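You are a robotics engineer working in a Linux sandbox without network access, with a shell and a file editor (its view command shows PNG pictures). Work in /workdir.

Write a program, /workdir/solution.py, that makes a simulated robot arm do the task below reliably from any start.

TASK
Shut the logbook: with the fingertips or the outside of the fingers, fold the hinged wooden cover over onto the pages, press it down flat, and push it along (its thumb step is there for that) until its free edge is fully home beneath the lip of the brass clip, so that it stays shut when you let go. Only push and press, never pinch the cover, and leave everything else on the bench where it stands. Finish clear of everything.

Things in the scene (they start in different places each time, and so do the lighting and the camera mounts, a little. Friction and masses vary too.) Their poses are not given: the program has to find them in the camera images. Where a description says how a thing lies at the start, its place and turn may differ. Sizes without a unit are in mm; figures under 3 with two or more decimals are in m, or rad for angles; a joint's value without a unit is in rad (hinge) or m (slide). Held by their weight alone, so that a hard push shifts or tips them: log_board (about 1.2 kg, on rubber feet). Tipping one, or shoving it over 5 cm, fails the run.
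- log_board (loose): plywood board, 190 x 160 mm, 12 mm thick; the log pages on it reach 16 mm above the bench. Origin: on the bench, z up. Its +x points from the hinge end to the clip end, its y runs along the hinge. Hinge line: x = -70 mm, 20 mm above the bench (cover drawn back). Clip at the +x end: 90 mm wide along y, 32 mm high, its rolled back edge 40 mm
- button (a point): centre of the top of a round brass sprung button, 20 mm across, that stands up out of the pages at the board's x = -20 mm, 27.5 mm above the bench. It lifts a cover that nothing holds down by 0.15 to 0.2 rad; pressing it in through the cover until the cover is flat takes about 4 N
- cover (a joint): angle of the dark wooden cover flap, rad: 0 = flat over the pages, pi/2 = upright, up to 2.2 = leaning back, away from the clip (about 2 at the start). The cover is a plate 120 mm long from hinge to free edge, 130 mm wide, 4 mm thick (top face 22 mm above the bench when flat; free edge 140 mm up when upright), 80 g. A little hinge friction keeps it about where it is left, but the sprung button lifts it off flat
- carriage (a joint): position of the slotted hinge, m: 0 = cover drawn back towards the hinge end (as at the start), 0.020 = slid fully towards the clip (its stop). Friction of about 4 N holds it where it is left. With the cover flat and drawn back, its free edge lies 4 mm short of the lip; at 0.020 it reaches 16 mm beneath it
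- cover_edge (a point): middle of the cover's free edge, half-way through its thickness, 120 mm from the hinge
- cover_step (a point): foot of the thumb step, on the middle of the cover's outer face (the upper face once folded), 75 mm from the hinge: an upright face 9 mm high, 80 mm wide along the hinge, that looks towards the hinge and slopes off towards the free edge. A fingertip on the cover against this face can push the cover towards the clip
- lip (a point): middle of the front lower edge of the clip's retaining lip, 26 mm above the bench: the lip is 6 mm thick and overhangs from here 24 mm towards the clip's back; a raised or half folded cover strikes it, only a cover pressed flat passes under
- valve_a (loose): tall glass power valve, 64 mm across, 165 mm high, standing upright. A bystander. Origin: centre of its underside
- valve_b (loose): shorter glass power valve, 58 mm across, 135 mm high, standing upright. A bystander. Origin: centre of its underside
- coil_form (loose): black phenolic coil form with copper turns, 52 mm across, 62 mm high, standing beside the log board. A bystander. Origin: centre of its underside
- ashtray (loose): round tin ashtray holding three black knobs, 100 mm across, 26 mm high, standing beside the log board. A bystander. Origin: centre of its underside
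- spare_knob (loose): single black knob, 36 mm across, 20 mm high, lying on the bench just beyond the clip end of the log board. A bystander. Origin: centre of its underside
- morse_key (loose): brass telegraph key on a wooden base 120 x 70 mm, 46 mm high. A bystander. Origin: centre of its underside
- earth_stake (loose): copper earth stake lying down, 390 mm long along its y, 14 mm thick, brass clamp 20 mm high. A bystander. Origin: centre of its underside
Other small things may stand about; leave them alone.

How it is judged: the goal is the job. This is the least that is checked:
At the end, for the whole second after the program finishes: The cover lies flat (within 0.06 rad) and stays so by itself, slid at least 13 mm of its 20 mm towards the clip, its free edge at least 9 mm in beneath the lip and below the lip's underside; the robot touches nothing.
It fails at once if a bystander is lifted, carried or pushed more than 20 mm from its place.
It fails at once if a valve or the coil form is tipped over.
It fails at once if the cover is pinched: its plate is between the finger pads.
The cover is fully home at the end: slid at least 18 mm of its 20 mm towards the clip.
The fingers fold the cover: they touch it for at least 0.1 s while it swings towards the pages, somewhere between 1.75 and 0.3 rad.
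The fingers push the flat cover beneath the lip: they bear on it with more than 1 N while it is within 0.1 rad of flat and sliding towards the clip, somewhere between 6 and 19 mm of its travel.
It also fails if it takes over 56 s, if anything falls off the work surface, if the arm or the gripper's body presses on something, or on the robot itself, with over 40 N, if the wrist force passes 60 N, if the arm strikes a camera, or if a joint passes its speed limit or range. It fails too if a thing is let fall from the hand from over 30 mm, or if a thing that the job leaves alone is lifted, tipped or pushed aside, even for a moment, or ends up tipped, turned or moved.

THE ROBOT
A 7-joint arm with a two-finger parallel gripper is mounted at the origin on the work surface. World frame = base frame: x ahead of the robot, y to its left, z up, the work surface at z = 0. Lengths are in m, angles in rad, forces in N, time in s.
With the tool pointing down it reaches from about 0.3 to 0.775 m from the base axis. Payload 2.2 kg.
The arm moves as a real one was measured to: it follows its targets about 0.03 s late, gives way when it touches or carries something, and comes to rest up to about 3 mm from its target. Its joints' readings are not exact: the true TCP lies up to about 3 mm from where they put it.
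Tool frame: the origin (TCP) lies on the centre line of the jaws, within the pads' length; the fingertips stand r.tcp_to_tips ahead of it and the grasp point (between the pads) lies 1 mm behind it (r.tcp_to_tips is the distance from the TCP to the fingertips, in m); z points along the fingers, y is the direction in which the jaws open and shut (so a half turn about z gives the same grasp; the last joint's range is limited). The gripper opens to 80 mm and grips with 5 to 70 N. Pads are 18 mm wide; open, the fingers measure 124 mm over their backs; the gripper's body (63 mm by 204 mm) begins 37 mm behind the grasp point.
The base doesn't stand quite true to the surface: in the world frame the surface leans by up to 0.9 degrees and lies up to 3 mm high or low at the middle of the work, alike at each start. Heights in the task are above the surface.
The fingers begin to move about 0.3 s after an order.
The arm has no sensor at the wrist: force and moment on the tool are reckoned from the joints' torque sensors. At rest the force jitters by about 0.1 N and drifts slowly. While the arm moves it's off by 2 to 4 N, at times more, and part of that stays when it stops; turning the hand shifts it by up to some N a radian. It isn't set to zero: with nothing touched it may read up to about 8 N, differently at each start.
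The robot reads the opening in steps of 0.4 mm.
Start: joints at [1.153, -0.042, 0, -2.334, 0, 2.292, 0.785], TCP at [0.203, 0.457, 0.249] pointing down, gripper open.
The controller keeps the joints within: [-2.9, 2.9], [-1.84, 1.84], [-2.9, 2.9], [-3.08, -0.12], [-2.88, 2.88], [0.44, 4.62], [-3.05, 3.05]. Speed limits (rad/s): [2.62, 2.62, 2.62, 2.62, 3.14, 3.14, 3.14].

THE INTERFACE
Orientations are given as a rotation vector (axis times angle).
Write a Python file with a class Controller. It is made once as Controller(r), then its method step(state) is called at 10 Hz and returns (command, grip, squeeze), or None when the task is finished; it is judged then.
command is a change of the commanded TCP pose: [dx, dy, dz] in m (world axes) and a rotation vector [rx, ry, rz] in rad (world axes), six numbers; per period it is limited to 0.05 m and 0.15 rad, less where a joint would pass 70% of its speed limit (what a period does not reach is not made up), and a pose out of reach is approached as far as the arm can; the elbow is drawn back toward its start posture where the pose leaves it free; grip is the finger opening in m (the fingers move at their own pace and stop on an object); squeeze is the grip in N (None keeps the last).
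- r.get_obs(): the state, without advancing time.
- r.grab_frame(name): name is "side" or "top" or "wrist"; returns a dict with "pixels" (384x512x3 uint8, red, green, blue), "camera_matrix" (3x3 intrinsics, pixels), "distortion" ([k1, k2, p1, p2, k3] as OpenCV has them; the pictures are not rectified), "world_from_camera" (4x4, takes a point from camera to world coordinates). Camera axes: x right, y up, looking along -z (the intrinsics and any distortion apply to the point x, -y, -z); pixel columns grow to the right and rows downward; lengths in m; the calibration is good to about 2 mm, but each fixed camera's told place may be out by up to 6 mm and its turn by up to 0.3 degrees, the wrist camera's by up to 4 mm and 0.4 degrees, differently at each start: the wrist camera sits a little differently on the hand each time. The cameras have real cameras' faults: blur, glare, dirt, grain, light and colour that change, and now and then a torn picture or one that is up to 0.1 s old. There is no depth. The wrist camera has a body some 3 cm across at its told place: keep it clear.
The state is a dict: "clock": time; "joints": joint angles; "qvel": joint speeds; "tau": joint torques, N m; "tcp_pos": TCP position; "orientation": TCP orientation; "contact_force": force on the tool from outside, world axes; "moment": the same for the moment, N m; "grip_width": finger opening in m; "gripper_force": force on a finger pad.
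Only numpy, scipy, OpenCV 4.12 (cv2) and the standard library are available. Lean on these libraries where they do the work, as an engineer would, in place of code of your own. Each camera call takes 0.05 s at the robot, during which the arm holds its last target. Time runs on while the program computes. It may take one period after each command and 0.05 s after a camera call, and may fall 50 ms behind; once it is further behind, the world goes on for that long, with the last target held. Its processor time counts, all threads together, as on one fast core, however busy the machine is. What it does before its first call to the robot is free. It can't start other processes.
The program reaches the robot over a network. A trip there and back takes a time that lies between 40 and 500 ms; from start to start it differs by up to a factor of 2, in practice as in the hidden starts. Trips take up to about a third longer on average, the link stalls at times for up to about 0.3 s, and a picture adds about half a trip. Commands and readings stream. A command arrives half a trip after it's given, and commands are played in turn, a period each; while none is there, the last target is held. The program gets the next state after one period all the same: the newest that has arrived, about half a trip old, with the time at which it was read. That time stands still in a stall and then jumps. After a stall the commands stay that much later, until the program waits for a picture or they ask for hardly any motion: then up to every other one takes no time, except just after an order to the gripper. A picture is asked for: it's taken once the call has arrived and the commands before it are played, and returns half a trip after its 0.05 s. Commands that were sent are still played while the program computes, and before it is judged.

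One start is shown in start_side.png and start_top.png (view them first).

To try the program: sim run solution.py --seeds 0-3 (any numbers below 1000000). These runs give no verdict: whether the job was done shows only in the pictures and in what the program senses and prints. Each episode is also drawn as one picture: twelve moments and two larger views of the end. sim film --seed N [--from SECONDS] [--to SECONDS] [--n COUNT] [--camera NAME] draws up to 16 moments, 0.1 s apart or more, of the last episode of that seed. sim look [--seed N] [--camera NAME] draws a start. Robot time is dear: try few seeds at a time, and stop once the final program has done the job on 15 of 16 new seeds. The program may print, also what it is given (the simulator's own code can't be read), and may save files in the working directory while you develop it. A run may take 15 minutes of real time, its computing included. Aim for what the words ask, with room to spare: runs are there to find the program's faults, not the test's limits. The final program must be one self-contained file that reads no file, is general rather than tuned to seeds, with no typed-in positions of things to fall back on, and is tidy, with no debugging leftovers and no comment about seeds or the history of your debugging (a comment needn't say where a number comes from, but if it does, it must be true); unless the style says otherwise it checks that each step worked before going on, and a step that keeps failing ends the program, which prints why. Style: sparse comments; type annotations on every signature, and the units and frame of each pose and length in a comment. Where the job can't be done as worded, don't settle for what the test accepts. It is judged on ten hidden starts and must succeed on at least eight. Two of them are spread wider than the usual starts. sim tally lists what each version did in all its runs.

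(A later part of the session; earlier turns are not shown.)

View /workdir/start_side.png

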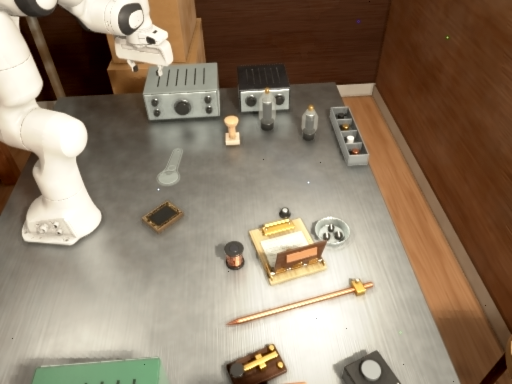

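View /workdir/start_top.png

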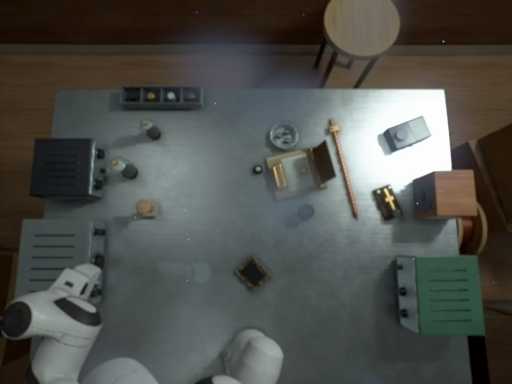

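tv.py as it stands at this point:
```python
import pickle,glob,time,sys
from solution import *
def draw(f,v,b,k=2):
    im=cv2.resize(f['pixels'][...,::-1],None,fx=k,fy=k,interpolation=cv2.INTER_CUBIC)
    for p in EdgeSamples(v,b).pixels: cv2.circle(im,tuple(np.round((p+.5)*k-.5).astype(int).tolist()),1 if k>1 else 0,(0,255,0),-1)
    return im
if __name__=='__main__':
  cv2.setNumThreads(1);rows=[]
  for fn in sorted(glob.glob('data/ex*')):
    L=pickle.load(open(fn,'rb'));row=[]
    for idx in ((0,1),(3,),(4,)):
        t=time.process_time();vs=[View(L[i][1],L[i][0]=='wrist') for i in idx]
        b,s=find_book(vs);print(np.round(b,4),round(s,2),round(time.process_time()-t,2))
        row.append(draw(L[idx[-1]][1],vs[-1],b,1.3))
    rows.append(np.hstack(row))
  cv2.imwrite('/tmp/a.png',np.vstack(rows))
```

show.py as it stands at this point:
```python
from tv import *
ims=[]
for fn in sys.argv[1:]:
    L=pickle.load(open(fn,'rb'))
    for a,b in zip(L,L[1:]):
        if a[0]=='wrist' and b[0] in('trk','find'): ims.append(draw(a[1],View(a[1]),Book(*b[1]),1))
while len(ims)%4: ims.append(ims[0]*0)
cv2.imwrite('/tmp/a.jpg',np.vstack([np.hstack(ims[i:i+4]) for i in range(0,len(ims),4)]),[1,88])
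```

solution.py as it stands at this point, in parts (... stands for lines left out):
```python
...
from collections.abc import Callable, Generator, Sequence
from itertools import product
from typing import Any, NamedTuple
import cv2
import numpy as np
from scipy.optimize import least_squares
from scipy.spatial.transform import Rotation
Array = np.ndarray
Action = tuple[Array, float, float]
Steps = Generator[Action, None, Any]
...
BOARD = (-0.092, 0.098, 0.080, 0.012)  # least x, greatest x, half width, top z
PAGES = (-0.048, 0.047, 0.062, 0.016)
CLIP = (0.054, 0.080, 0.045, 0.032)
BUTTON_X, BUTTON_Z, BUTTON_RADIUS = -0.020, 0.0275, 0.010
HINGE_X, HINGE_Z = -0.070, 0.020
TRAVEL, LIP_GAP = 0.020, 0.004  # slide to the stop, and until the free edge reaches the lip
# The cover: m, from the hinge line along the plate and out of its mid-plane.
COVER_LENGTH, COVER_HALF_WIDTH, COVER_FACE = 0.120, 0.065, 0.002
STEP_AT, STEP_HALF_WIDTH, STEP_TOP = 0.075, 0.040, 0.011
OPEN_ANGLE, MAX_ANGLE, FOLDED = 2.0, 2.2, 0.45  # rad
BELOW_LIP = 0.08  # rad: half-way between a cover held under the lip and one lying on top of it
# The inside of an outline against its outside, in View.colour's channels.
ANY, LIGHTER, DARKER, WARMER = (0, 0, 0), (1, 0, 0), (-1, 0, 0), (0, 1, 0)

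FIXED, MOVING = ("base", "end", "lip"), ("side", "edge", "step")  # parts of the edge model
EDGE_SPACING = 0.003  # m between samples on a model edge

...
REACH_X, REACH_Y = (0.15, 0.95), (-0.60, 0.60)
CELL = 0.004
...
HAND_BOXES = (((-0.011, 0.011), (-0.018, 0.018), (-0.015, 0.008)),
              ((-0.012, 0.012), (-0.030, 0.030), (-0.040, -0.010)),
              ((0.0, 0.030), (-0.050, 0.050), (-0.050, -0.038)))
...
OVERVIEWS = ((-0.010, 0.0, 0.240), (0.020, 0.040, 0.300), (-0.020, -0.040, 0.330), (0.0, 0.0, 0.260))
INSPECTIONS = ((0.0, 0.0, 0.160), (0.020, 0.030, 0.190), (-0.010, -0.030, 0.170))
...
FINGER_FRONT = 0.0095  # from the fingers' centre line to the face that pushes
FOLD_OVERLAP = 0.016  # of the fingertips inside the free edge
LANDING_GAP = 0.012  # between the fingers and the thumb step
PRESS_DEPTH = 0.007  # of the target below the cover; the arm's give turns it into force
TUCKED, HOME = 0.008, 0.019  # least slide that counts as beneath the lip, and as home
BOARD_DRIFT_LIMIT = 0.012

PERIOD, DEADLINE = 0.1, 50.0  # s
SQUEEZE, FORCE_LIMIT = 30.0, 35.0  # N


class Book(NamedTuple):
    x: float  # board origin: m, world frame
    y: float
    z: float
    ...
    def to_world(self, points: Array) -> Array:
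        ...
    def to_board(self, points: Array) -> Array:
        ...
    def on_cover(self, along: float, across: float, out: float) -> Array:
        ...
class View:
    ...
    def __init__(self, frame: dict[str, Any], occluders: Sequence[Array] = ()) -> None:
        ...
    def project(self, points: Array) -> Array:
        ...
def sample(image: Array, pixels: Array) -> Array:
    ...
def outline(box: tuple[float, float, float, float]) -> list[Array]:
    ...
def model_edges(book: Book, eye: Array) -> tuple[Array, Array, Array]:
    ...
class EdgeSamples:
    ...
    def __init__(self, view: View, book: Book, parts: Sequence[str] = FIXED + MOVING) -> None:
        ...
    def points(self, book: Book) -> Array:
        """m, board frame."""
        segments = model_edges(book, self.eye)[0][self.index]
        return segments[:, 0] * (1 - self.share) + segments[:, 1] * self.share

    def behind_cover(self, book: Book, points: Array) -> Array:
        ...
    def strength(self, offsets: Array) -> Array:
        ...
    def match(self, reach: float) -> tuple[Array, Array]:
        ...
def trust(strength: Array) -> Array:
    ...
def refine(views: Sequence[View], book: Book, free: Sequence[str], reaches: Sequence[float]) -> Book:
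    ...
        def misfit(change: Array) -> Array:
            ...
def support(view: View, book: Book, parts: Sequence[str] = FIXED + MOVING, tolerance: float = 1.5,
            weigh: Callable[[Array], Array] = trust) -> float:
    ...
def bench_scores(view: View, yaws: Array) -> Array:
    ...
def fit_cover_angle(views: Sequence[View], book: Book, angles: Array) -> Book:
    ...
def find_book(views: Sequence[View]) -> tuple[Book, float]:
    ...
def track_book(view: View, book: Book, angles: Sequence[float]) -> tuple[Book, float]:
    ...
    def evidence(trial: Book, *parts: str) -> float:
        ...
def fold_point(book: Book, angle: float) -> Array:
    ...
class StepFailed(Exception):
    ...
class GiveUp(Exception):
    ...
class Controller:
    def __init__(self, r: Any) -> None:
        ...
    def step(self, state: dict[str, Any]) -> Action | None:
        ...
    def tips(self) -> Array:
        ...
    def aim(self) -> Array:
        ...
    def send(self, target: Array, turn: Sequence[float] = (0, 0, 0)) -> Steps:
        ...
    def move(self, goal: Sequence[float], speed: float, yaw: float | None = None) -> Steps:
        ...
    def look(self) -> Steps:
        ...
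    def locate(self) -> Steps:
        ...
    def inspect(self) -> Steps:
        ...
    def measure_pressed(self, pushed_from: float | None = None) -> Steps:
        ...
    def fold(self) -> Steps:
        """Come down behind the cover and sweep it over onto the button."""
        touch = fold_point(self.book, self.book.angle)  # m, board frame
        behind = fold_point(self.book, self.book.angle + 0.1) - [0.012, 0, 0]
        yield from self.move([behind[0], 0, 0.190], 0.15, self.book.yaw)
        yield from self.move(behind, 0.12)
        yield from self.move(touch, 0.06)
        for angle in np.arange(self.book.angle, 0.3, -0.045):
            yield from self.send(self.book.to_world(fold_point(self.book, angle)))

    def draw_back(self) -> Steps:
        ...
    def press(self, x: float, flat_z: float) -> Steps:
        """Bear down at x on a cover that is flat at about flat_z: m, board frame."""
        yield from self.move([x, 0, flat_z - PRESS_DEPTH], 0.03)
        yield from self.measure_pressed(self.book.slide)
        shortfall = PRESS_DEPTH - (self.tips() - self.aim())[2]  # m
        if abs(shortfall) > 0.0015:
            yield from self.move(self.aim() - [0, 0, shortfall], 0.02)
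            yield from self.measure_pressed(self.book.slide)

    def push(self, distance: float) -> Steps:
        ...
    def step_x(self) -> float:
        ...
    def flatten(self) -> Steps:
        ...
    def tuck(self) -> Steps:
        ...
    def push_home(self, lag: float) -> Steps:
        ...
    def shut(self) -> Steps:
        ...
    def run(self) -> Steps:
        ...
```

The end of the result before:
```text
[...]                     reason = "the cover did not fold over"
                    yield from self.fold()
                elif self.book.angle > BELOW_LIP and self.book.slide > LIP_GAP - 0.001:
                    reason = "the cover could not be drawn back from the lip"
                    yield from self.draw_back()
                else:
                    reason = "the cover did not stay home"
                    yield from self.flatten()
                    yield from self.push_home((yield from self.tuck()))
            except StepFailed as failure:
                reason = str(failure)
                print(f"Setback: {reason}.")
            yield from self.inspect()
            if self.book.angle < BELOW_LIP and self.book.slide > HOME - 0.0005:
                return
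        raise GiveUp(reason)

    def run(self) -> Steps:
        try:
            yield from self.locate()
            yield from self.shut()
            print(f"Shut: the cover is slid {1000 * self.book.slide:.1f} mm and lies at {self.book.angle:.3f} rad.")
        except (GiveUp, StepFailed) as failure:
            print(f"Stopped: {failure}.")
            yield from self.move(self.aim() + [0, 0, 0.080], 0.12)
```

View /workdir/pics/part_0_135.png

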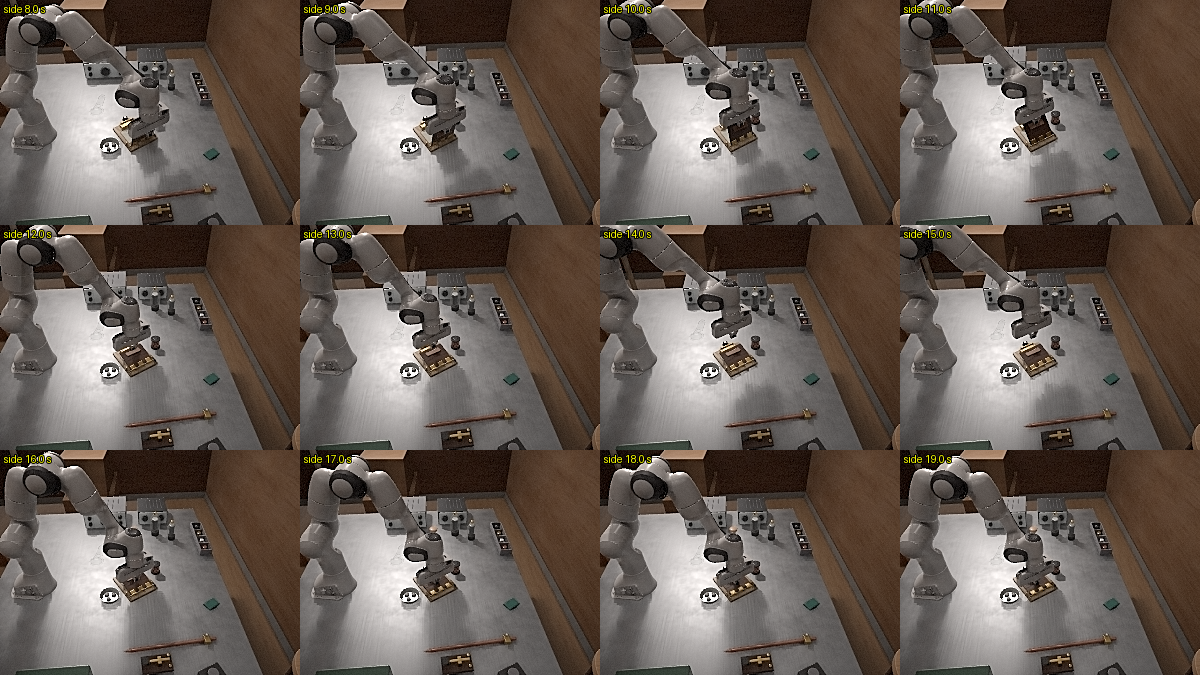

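```bash
cd /workdir; python3 - <<'E'
s=open('solution.py').read()
def rep(a,b):
    global s
    assert a in s,a
    s=s.replace(a,b)
rep("measure_pressed(self.book.slide)","measure_pressed()")
rep("self.book.angle + 0.1)","min(self.book.angle + 0.2, MAX_ANGLE))")
rep("30.0, 35.0","30.0, 38.0")
rep('''        """m, board frame."""''','''        """Where the samples lie on this book: m, board frame."""''')
rep("rad: half-way","rad: about half-way")
open('solution.py','w').write(s)
E
cat > byst.py <<'E'
from tv import *
ims=[]
for fn in sorted(glob.glob('data/r_*')):
    L=pickle.load(open(fn,'rb'))
    P=[(a[1],Book(*b[1])) for a,b in zip(L,L[1:]) if a[0]=='wrist']
    def rect(f,b,z):
        Y,X=np.meshgrid(np.arange(200,-200,-1.),np.arange(140,-100,-1.))
        m=View(f).project(b.to_world(np.c_[X.ravel(),Y.ravel(),np.full(X.size,z)]/1e3)).reshape(*X.shape,2)
        return (255*(sample(f['pixels'][...,::-1].copy(),m)/255)**.6).astype('u1')
    a=rect(*P[0],62); cv2.rectangle(a,(98,140-48),(302,140+49),(0,255,0))
    g=[cv2.cvtColor(rect(P[i][0],P[1][1],20),6) for i in (1,-1)]
    ims.append(np.hstack([a,cv2.merge([g[0],g[1],g[0]])]))
ims+=[ims[0]*0]*(len(ims)%2)
cv2.imwrite('/tmp/a.jpg',np.vstack([np.hstack(ims[i:i+2]) for i in range(0,len(ims),2)]))
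E
python3 byst.py
```

View /tmp/a.jpg

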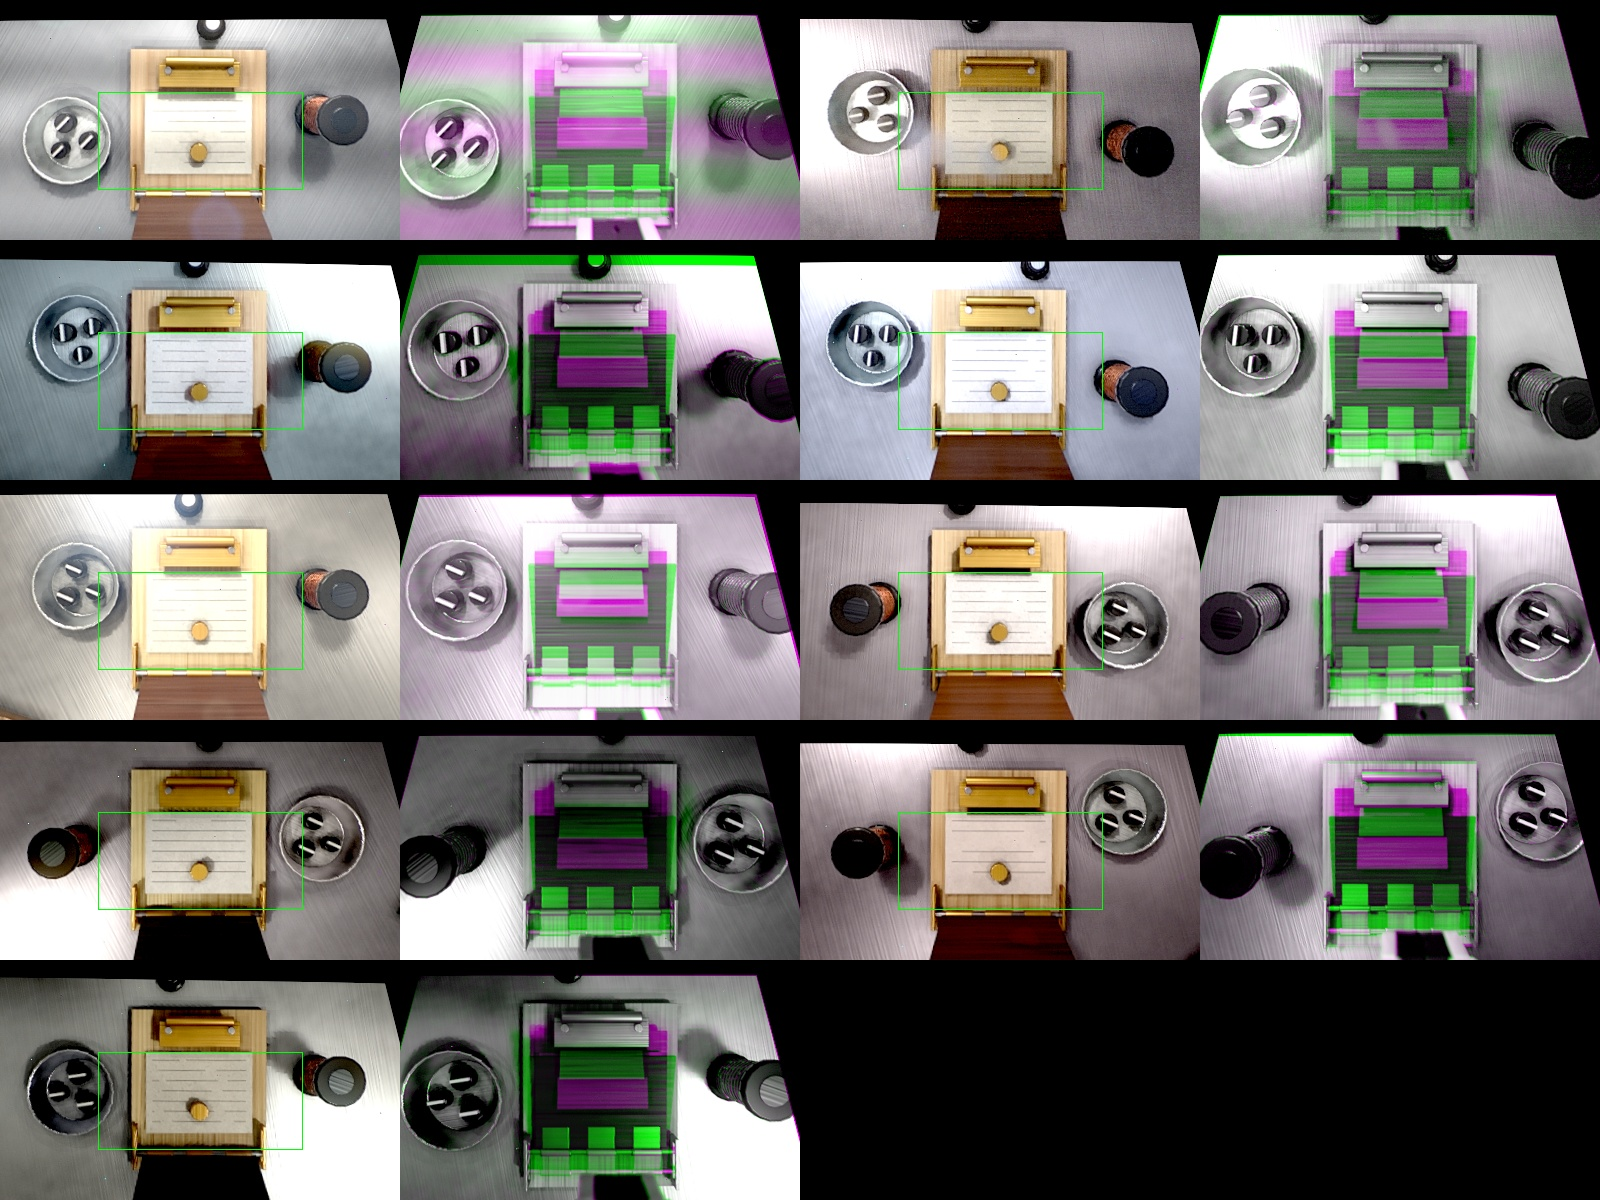

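```bash
cd /workdir; sim run solution.py --seeds 2000-2007
```

```text
seed 2000: ran (32.03 s, 3.56 s of it while the program computed)
  peaks (forces smoothed over 0.04 s; joint_speed as a share of its limit): {'wrist_N': 21.25, 'joint_speed': 0.27}
  printed:
    Shut: the cover is slid 19.8 mm and lies at 0.030 rad.
seed 2001: ran (34.83 s, 3.77 s of it while the program computed)
  peaks (forces smoothed over 0.04 s; joint_speed as a share of its limit): {'wrist_N': 15.84, 'joint_speed': 0.35}
  printed:
    Shut: the cover is slid 19.1 mm and lies at 0.008 rad.
seed 2002: ran (29.93 s, 3.42 s of it while the program computed)
  peaks (forces smoothed over 0.04 s; joint_speed as a share of its limit): {'wrist_N': 17.22, 'joint_speed': 0.2}
  printed:
    Shut: the cover is slid 20.0 mm and lies at 0.033 rad.
seed 2003: ran (32.97 s, 3.68 s of it while the program computed)
  peaks (forces smoothed over 0.04 s; joint_speed as a share of its limit): {'wrist_N': 20.42, 'joint_speed': 0.36}
  printed:
    Shut: the cover is slid 19.7 mm and lies at 0.035 rad.
seed 2004: ran (31.69 s, 3.39 s of it while the program computed)
  peaks (forces smoothed over 0.04 s; joint_speed as a share of its limit): {'wrist_N': 23.64, 'joint_speed': 0.36}
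  printed:
    Shut: the cover is slid 19.7 mm and lies at 0.031 rad.
seed 2005: ran (30.89 s, 3.38 s of it while the program computed)
  peaks (forces smoothed over 0.04 s; joint_speed as a share of its limit): {'wrist_N': 14.86, 'joint_speed': 0.33}
  printed:
    Shut: the cover is slid 19.5 mm and lies at 0.018 rad.
seed 2006: ran (32.38 s, 3.48 s of it while the program computed)
  peaks (forces smoothed over 0.04 s; joint_speed as a share of its limit): {'wrist_N': 15.33, 'joint_speed': 0.25}
  printed:
    Shut: the cover is slid 19.2 mm and lies at 0.012 rad.
seed 2007: ran (31.52 s, 3.56 s of it while the program computed)
  peaks (forces smoothed over 0.04 s; joint_speed as a share of its limit): {'wrist_N': 16.38, 'joint_speed': 0.3}
  printed:
    Shut: the cover is slid 19.1 mm and lies at 0.023 rad.
seed 2000 drawn, picture: /workdir/pics/film_23_2000.png
seed 2001 drawn, picture: /workdir/pics/film_23_2001.png
seed 2002 drawn, picture: /workdir/pics/film_23_2002.png
seed 2003 drawn, picture: /workdir/pics/film_23_2003.png
seed 2004 drawn, picture: /workdir/pics/film_23_2004.png
seed 2005 drawn, picture: /workdir/pics/film_23_2005.png
seed 2006 drawn, picture: /workdir/pics/film_23_2006.png
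seed 2007 drawn, picture: /workdir/pics/film_23_2007.png
8 run
```

```bash
cd /workdir; sim run solution.py --seeds 2008-2015 | grep -v drawn; python3 -c "
import cv2,numpy as np,glob
F=[cv2.imread(glob.glob(f'pics/film_*_{s}.png')[0]) for s in range(2000,2016)]
g=lambda im:np.vstack([np.hstack(im[k:k+4]) for k in range(0,16,4)])
cv2.imwrite('/tmp/a.jpg',g([cv2.resize(f[675:,:600],(400,300),interpolation=3) for f in F]))
o=[]
for f in F:
  a,b=[cv2.cvtColor(x,6) for x in (f[:225,:300],f[450:675,900:])]
  o.append(cv2.resize(cv2.merge([a,b,a]),None,fx=1.5,fy=1.5))
cv2.imwrite('/tmp/b.jpg',g(o))
"; sim tally
```

View /tmp/a.jpg

View /tmp/b.jpg

```text
seed 2008: ran (31.62 s, 3.62 s of it while the program computed)
  peaks (forces smoothed over 0.04 s; joint_speed as a share of its limit): {'wrist_N': 16.32, 'joint_speed': 0.19}
  printed:
    Shut: the cover is slid 19.6 mm and lies at 0.021 rad.
seed 2009: ran (30.04 s, 3.29 s of it while the program computed)
  peaks (forces smoothed over 0.04 s; joint_speed as a share of its limit): {'wrist_N': 17.82, 'joint_speed': 0.26}
  printed:
    Shut: the cover is slid 20.0 mm and lies at 0.037 rad.
seed 2010: ran (31.94 s, 3.36 s of it while the program computed)
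  peaks (forces smoothed over 0.04 s; joint_speed as a share of its limit): {'wrist_N': 16.56, 'joint_speed': 0.24}
  printed:
    Shut: the cover is slid 19.2 mm and lies at 0.017 rad.
seed 2011: ran (40.98 s, 4.33 s of it while the program computed)
  peaks (forces smoothed over 0.04 s; joint_speed as a share of its limit): {'wrist_N': 16.02, 'joint_speed': 0.24}
  printed:
    Shut: the cover is slid 19.1 mm and lies at 0.020 rad.
seed 2012: ran (32.81 s, 3.48 s of it while the program computed)
  peaks (forces smoothed over 0.04 s; joint_speed as a share of its limit): {'wrist_N': 19.58, 'joint_speed': 0.24}
  printed:
    Shut: the cover is slid 19.3 mm and lies at 0.024 rad.
seed 2013: ran (32.92 s, 3.71 s of it while the program computed)
  peaks (forces smoothed over 0.04 s; joint_speed as a share of its limit): {'wrist_N': 16.92, 'joint_speed': 0.34}
  printed:
    Shut: the cover is slid 19.3 mm and lies at 0.018 rad.
seed 2014: ran (34.03 s, 3.92 s of it while the program computed)
  peaks (forces smoothed over 0.04 s; joint_speed as a share of its limit): {'wrist_N': 19.3, 'joint_speed': 0.27}
  printed:
    Shut: the cover is slid 19.7 mm and lies at 0.033 rad.
seed 2015: ran (33.88 s, 3.65 s of it while the program computed)
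  peaks (forces smoothed over 0.04 s; joint_speed as a share of its limit): {'wrist_N': 15.46, 'joint_speed': 0.35}
  printed:
    Shut: the cover is slid 19.3 mm and lies at 0.025 rad.
8 run
version 1, explore.py: 2 runs, on seeds 0-1; peak wrist force 1 N, highest fall 0 mm, largest shift of a thing to be left alone 0 mm
version 2, probe.py: 2 runs, on seeds 2-3; peak wrist force 19 N, highest fall 0 mm, largest shift of a thing to be left alone 0 mm
version 3, dbg.py: 4 runs, on seeds 3-6; peak wrist force 18 N, highest fall 0 mm, largest shift of a thing to be left alone 0 mm
version 4, fault.py: 1 runs, on seeds 7; peak wrist force 17 N, highest fall 0 mm, largest shift of a thing to be left alone 0 mm
version 5, fault.py: 1 runs, on seeds 2; peak wrist force 17 N, highest fall 0 mm, largest shift of a thing to be left alone 0 mm
version 6, dbg.py: 3 runs, on seeds 117,125,135; peak wrist force 24 N, highest fall 0 mm, largest shift of a thing to be left alone 0 mm
version 7, fault.py: 1 runs, on seeds 2; peak wrist force 33 N, highest fall 0 mm, largest shift of a thing to be left alone 5 mm
version 8, fault.py: 1 runs, on seeds 2; peak wrist force 19 N, highest fall 0 mm, largest shift of a thing to be left alone 0 mm
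version 9, solution.py as it stands: 16 runs, on seeds 2000-2015; peak wrist force 24 N, highest fall 0 mm, largest shift of a thing to be left alone 0 mm
```

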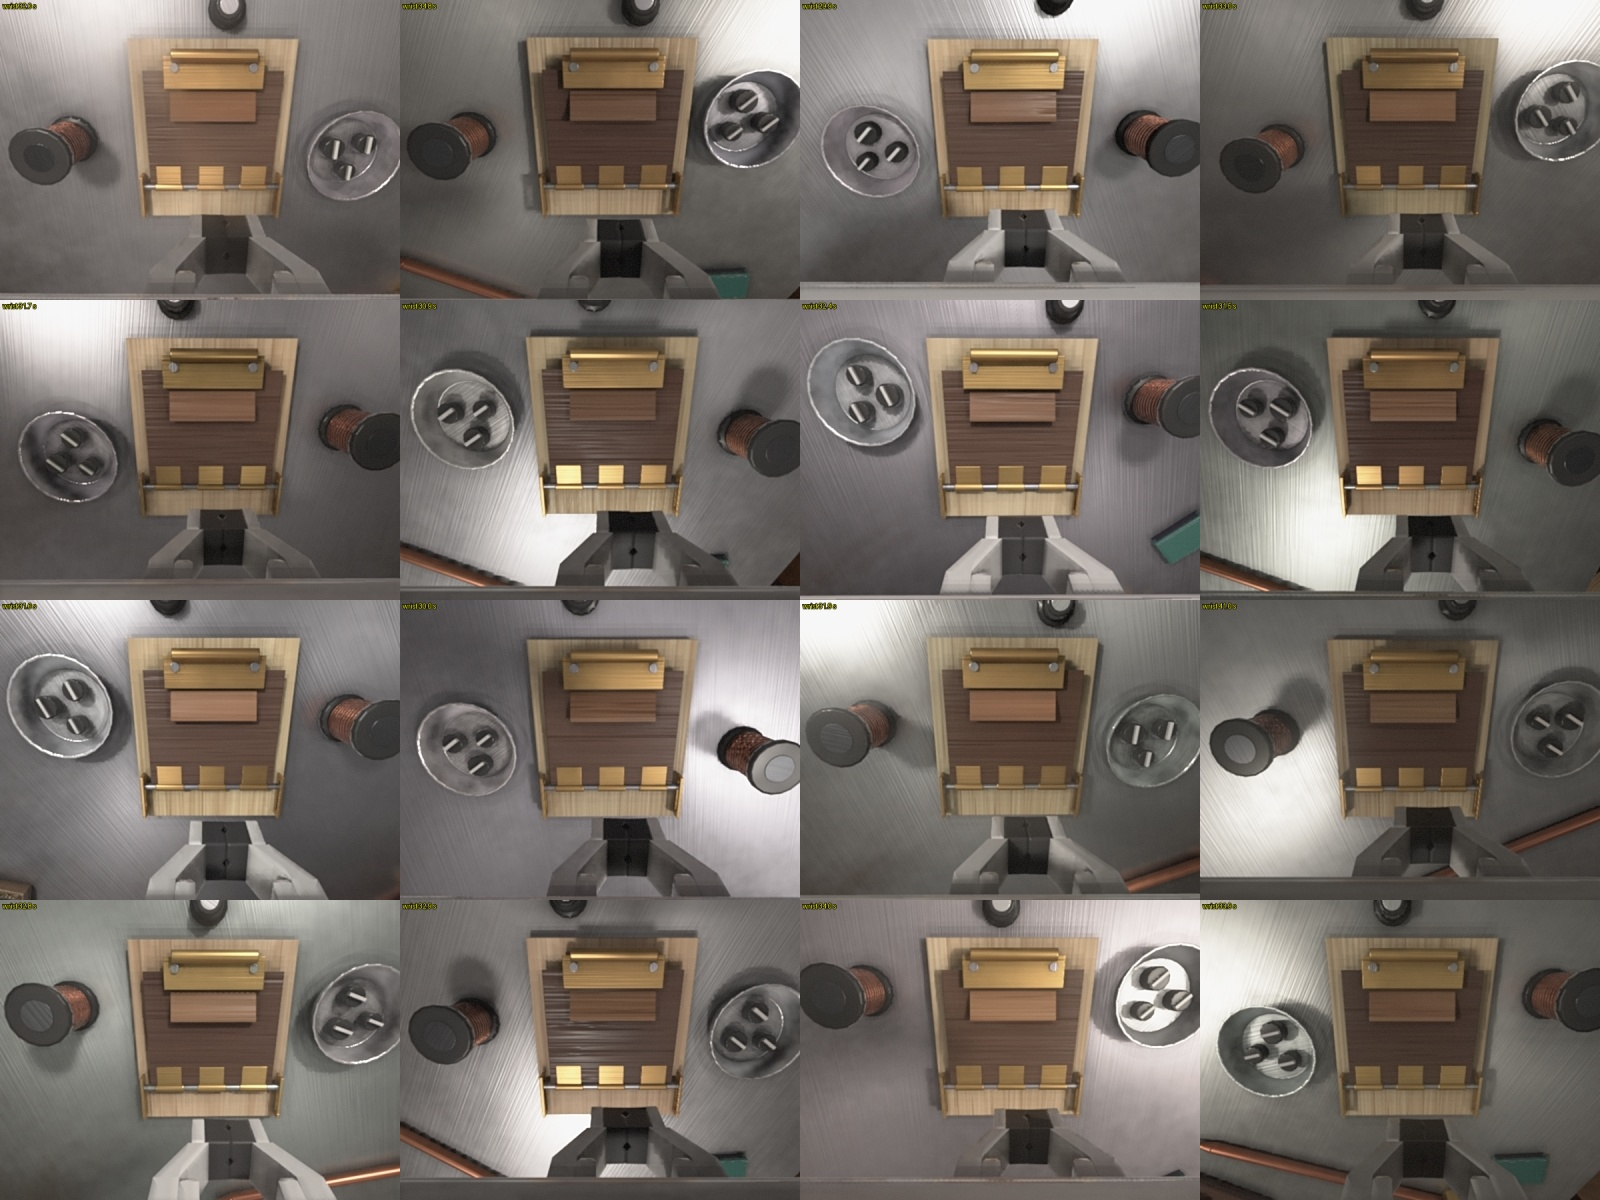

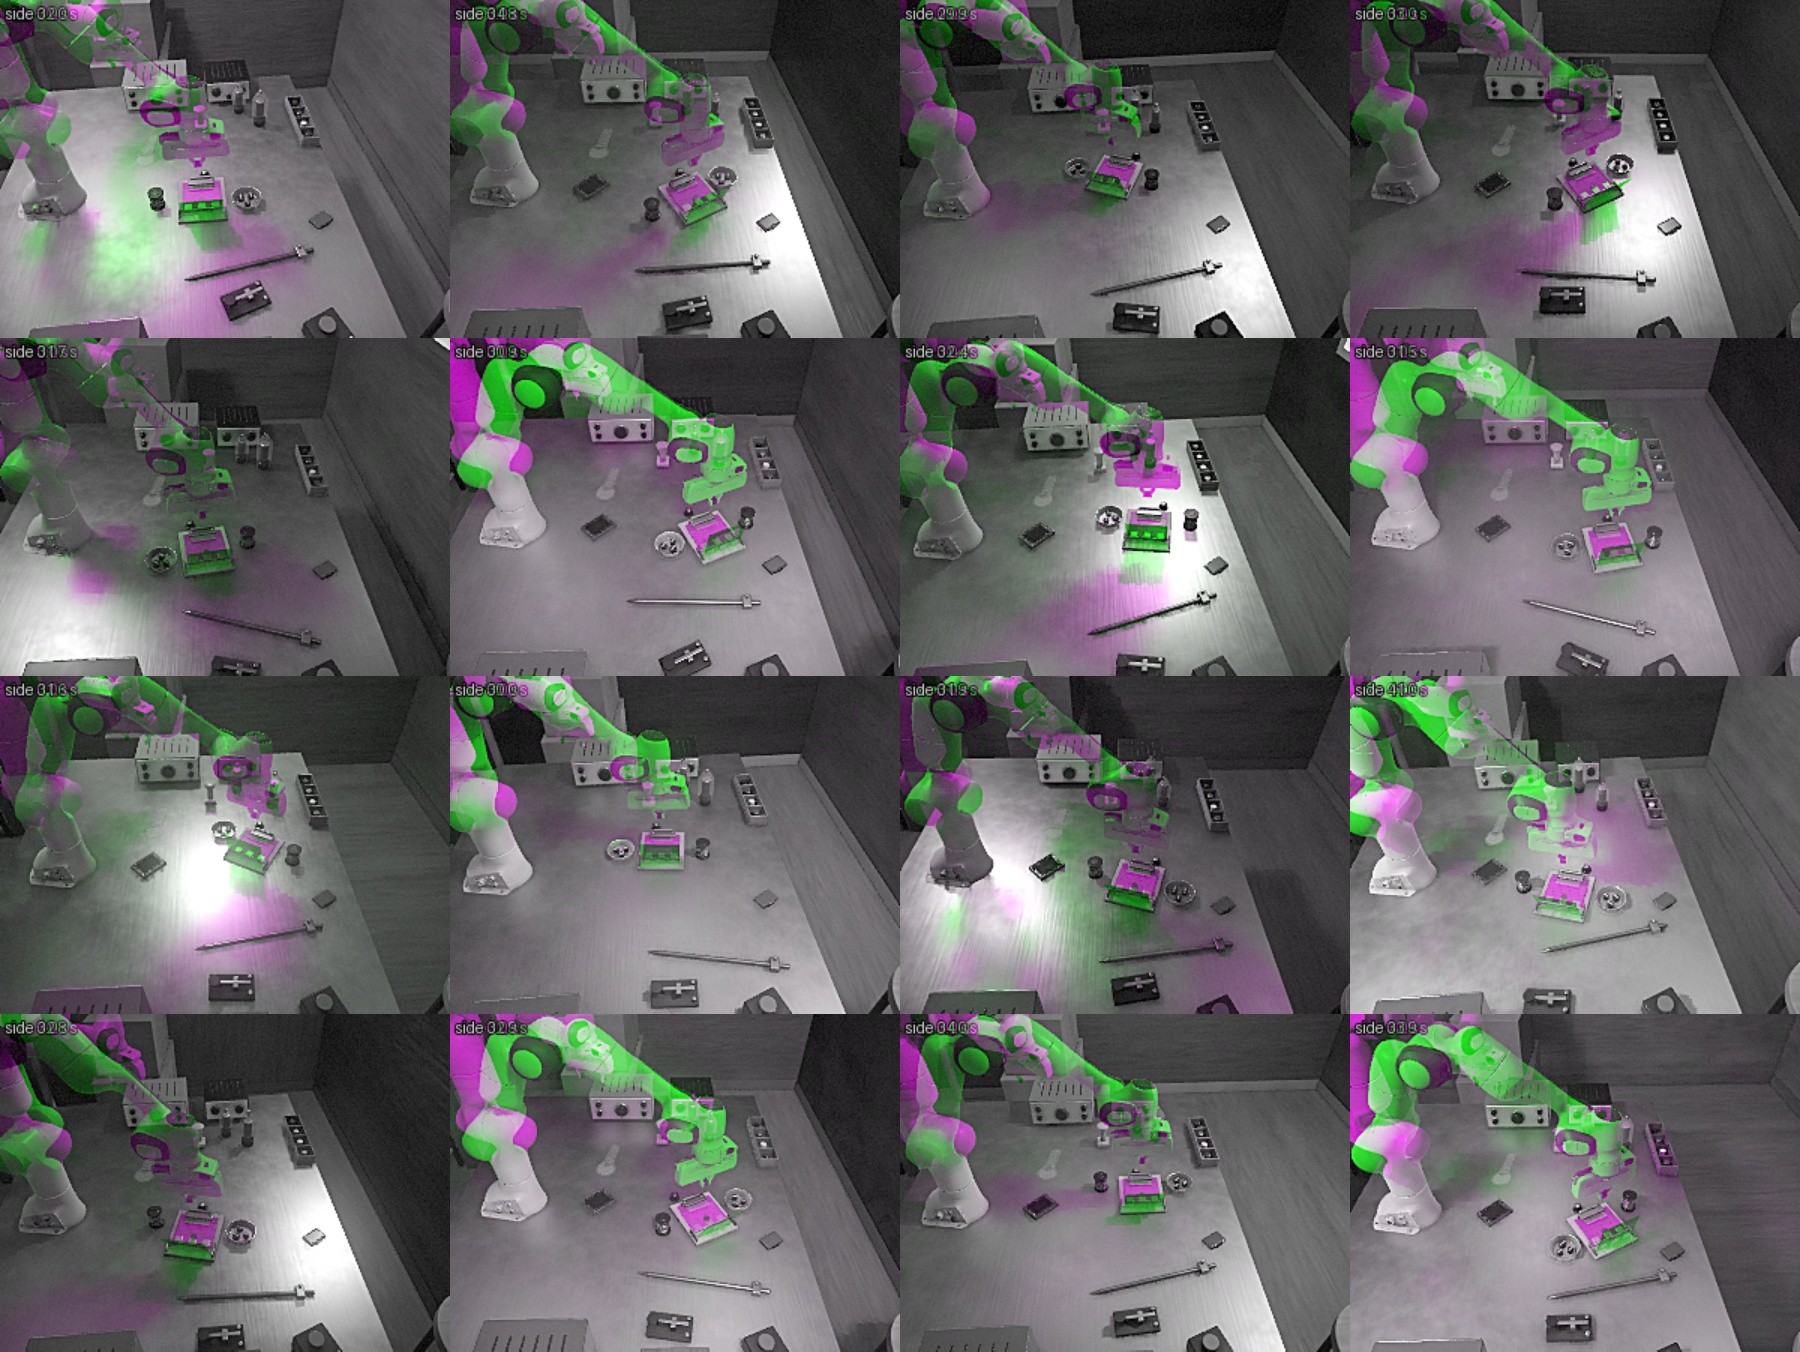

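```bash
cd /workdir; p=$(sim film --seed 2011 --from 3 --to 41 --n 16 --camera wrist | awk '{print $NF}'); cp $p /tmp/c.png; mkdir -p dev; mv explore.py meas.py vision.py tv*.py probe*.py dbg*.py fault*.py show.py replay.py coarse.py byst.py looks.txt data dev/; ls
```

View /tmp/c.png

```text
dev
pics
solution.py
start_side.png
start_top.png
```

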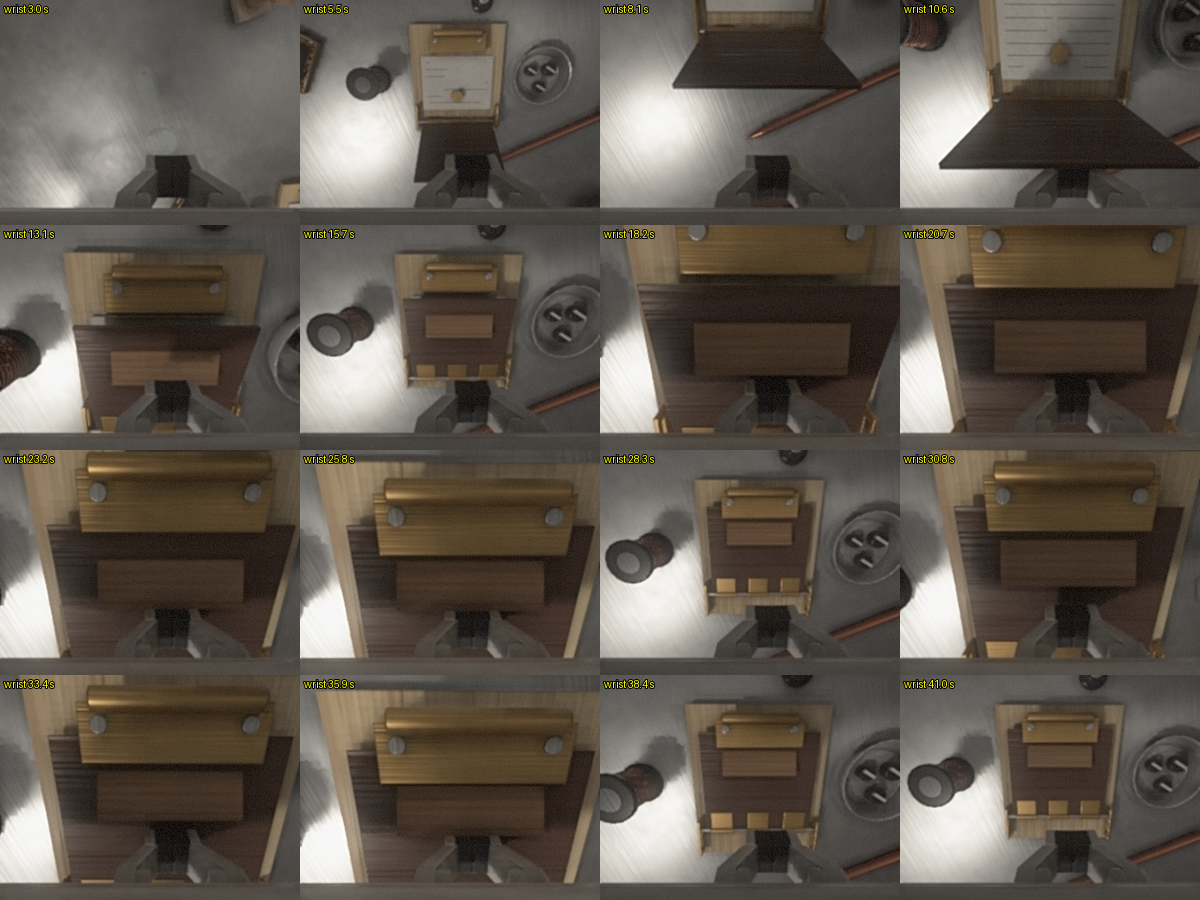

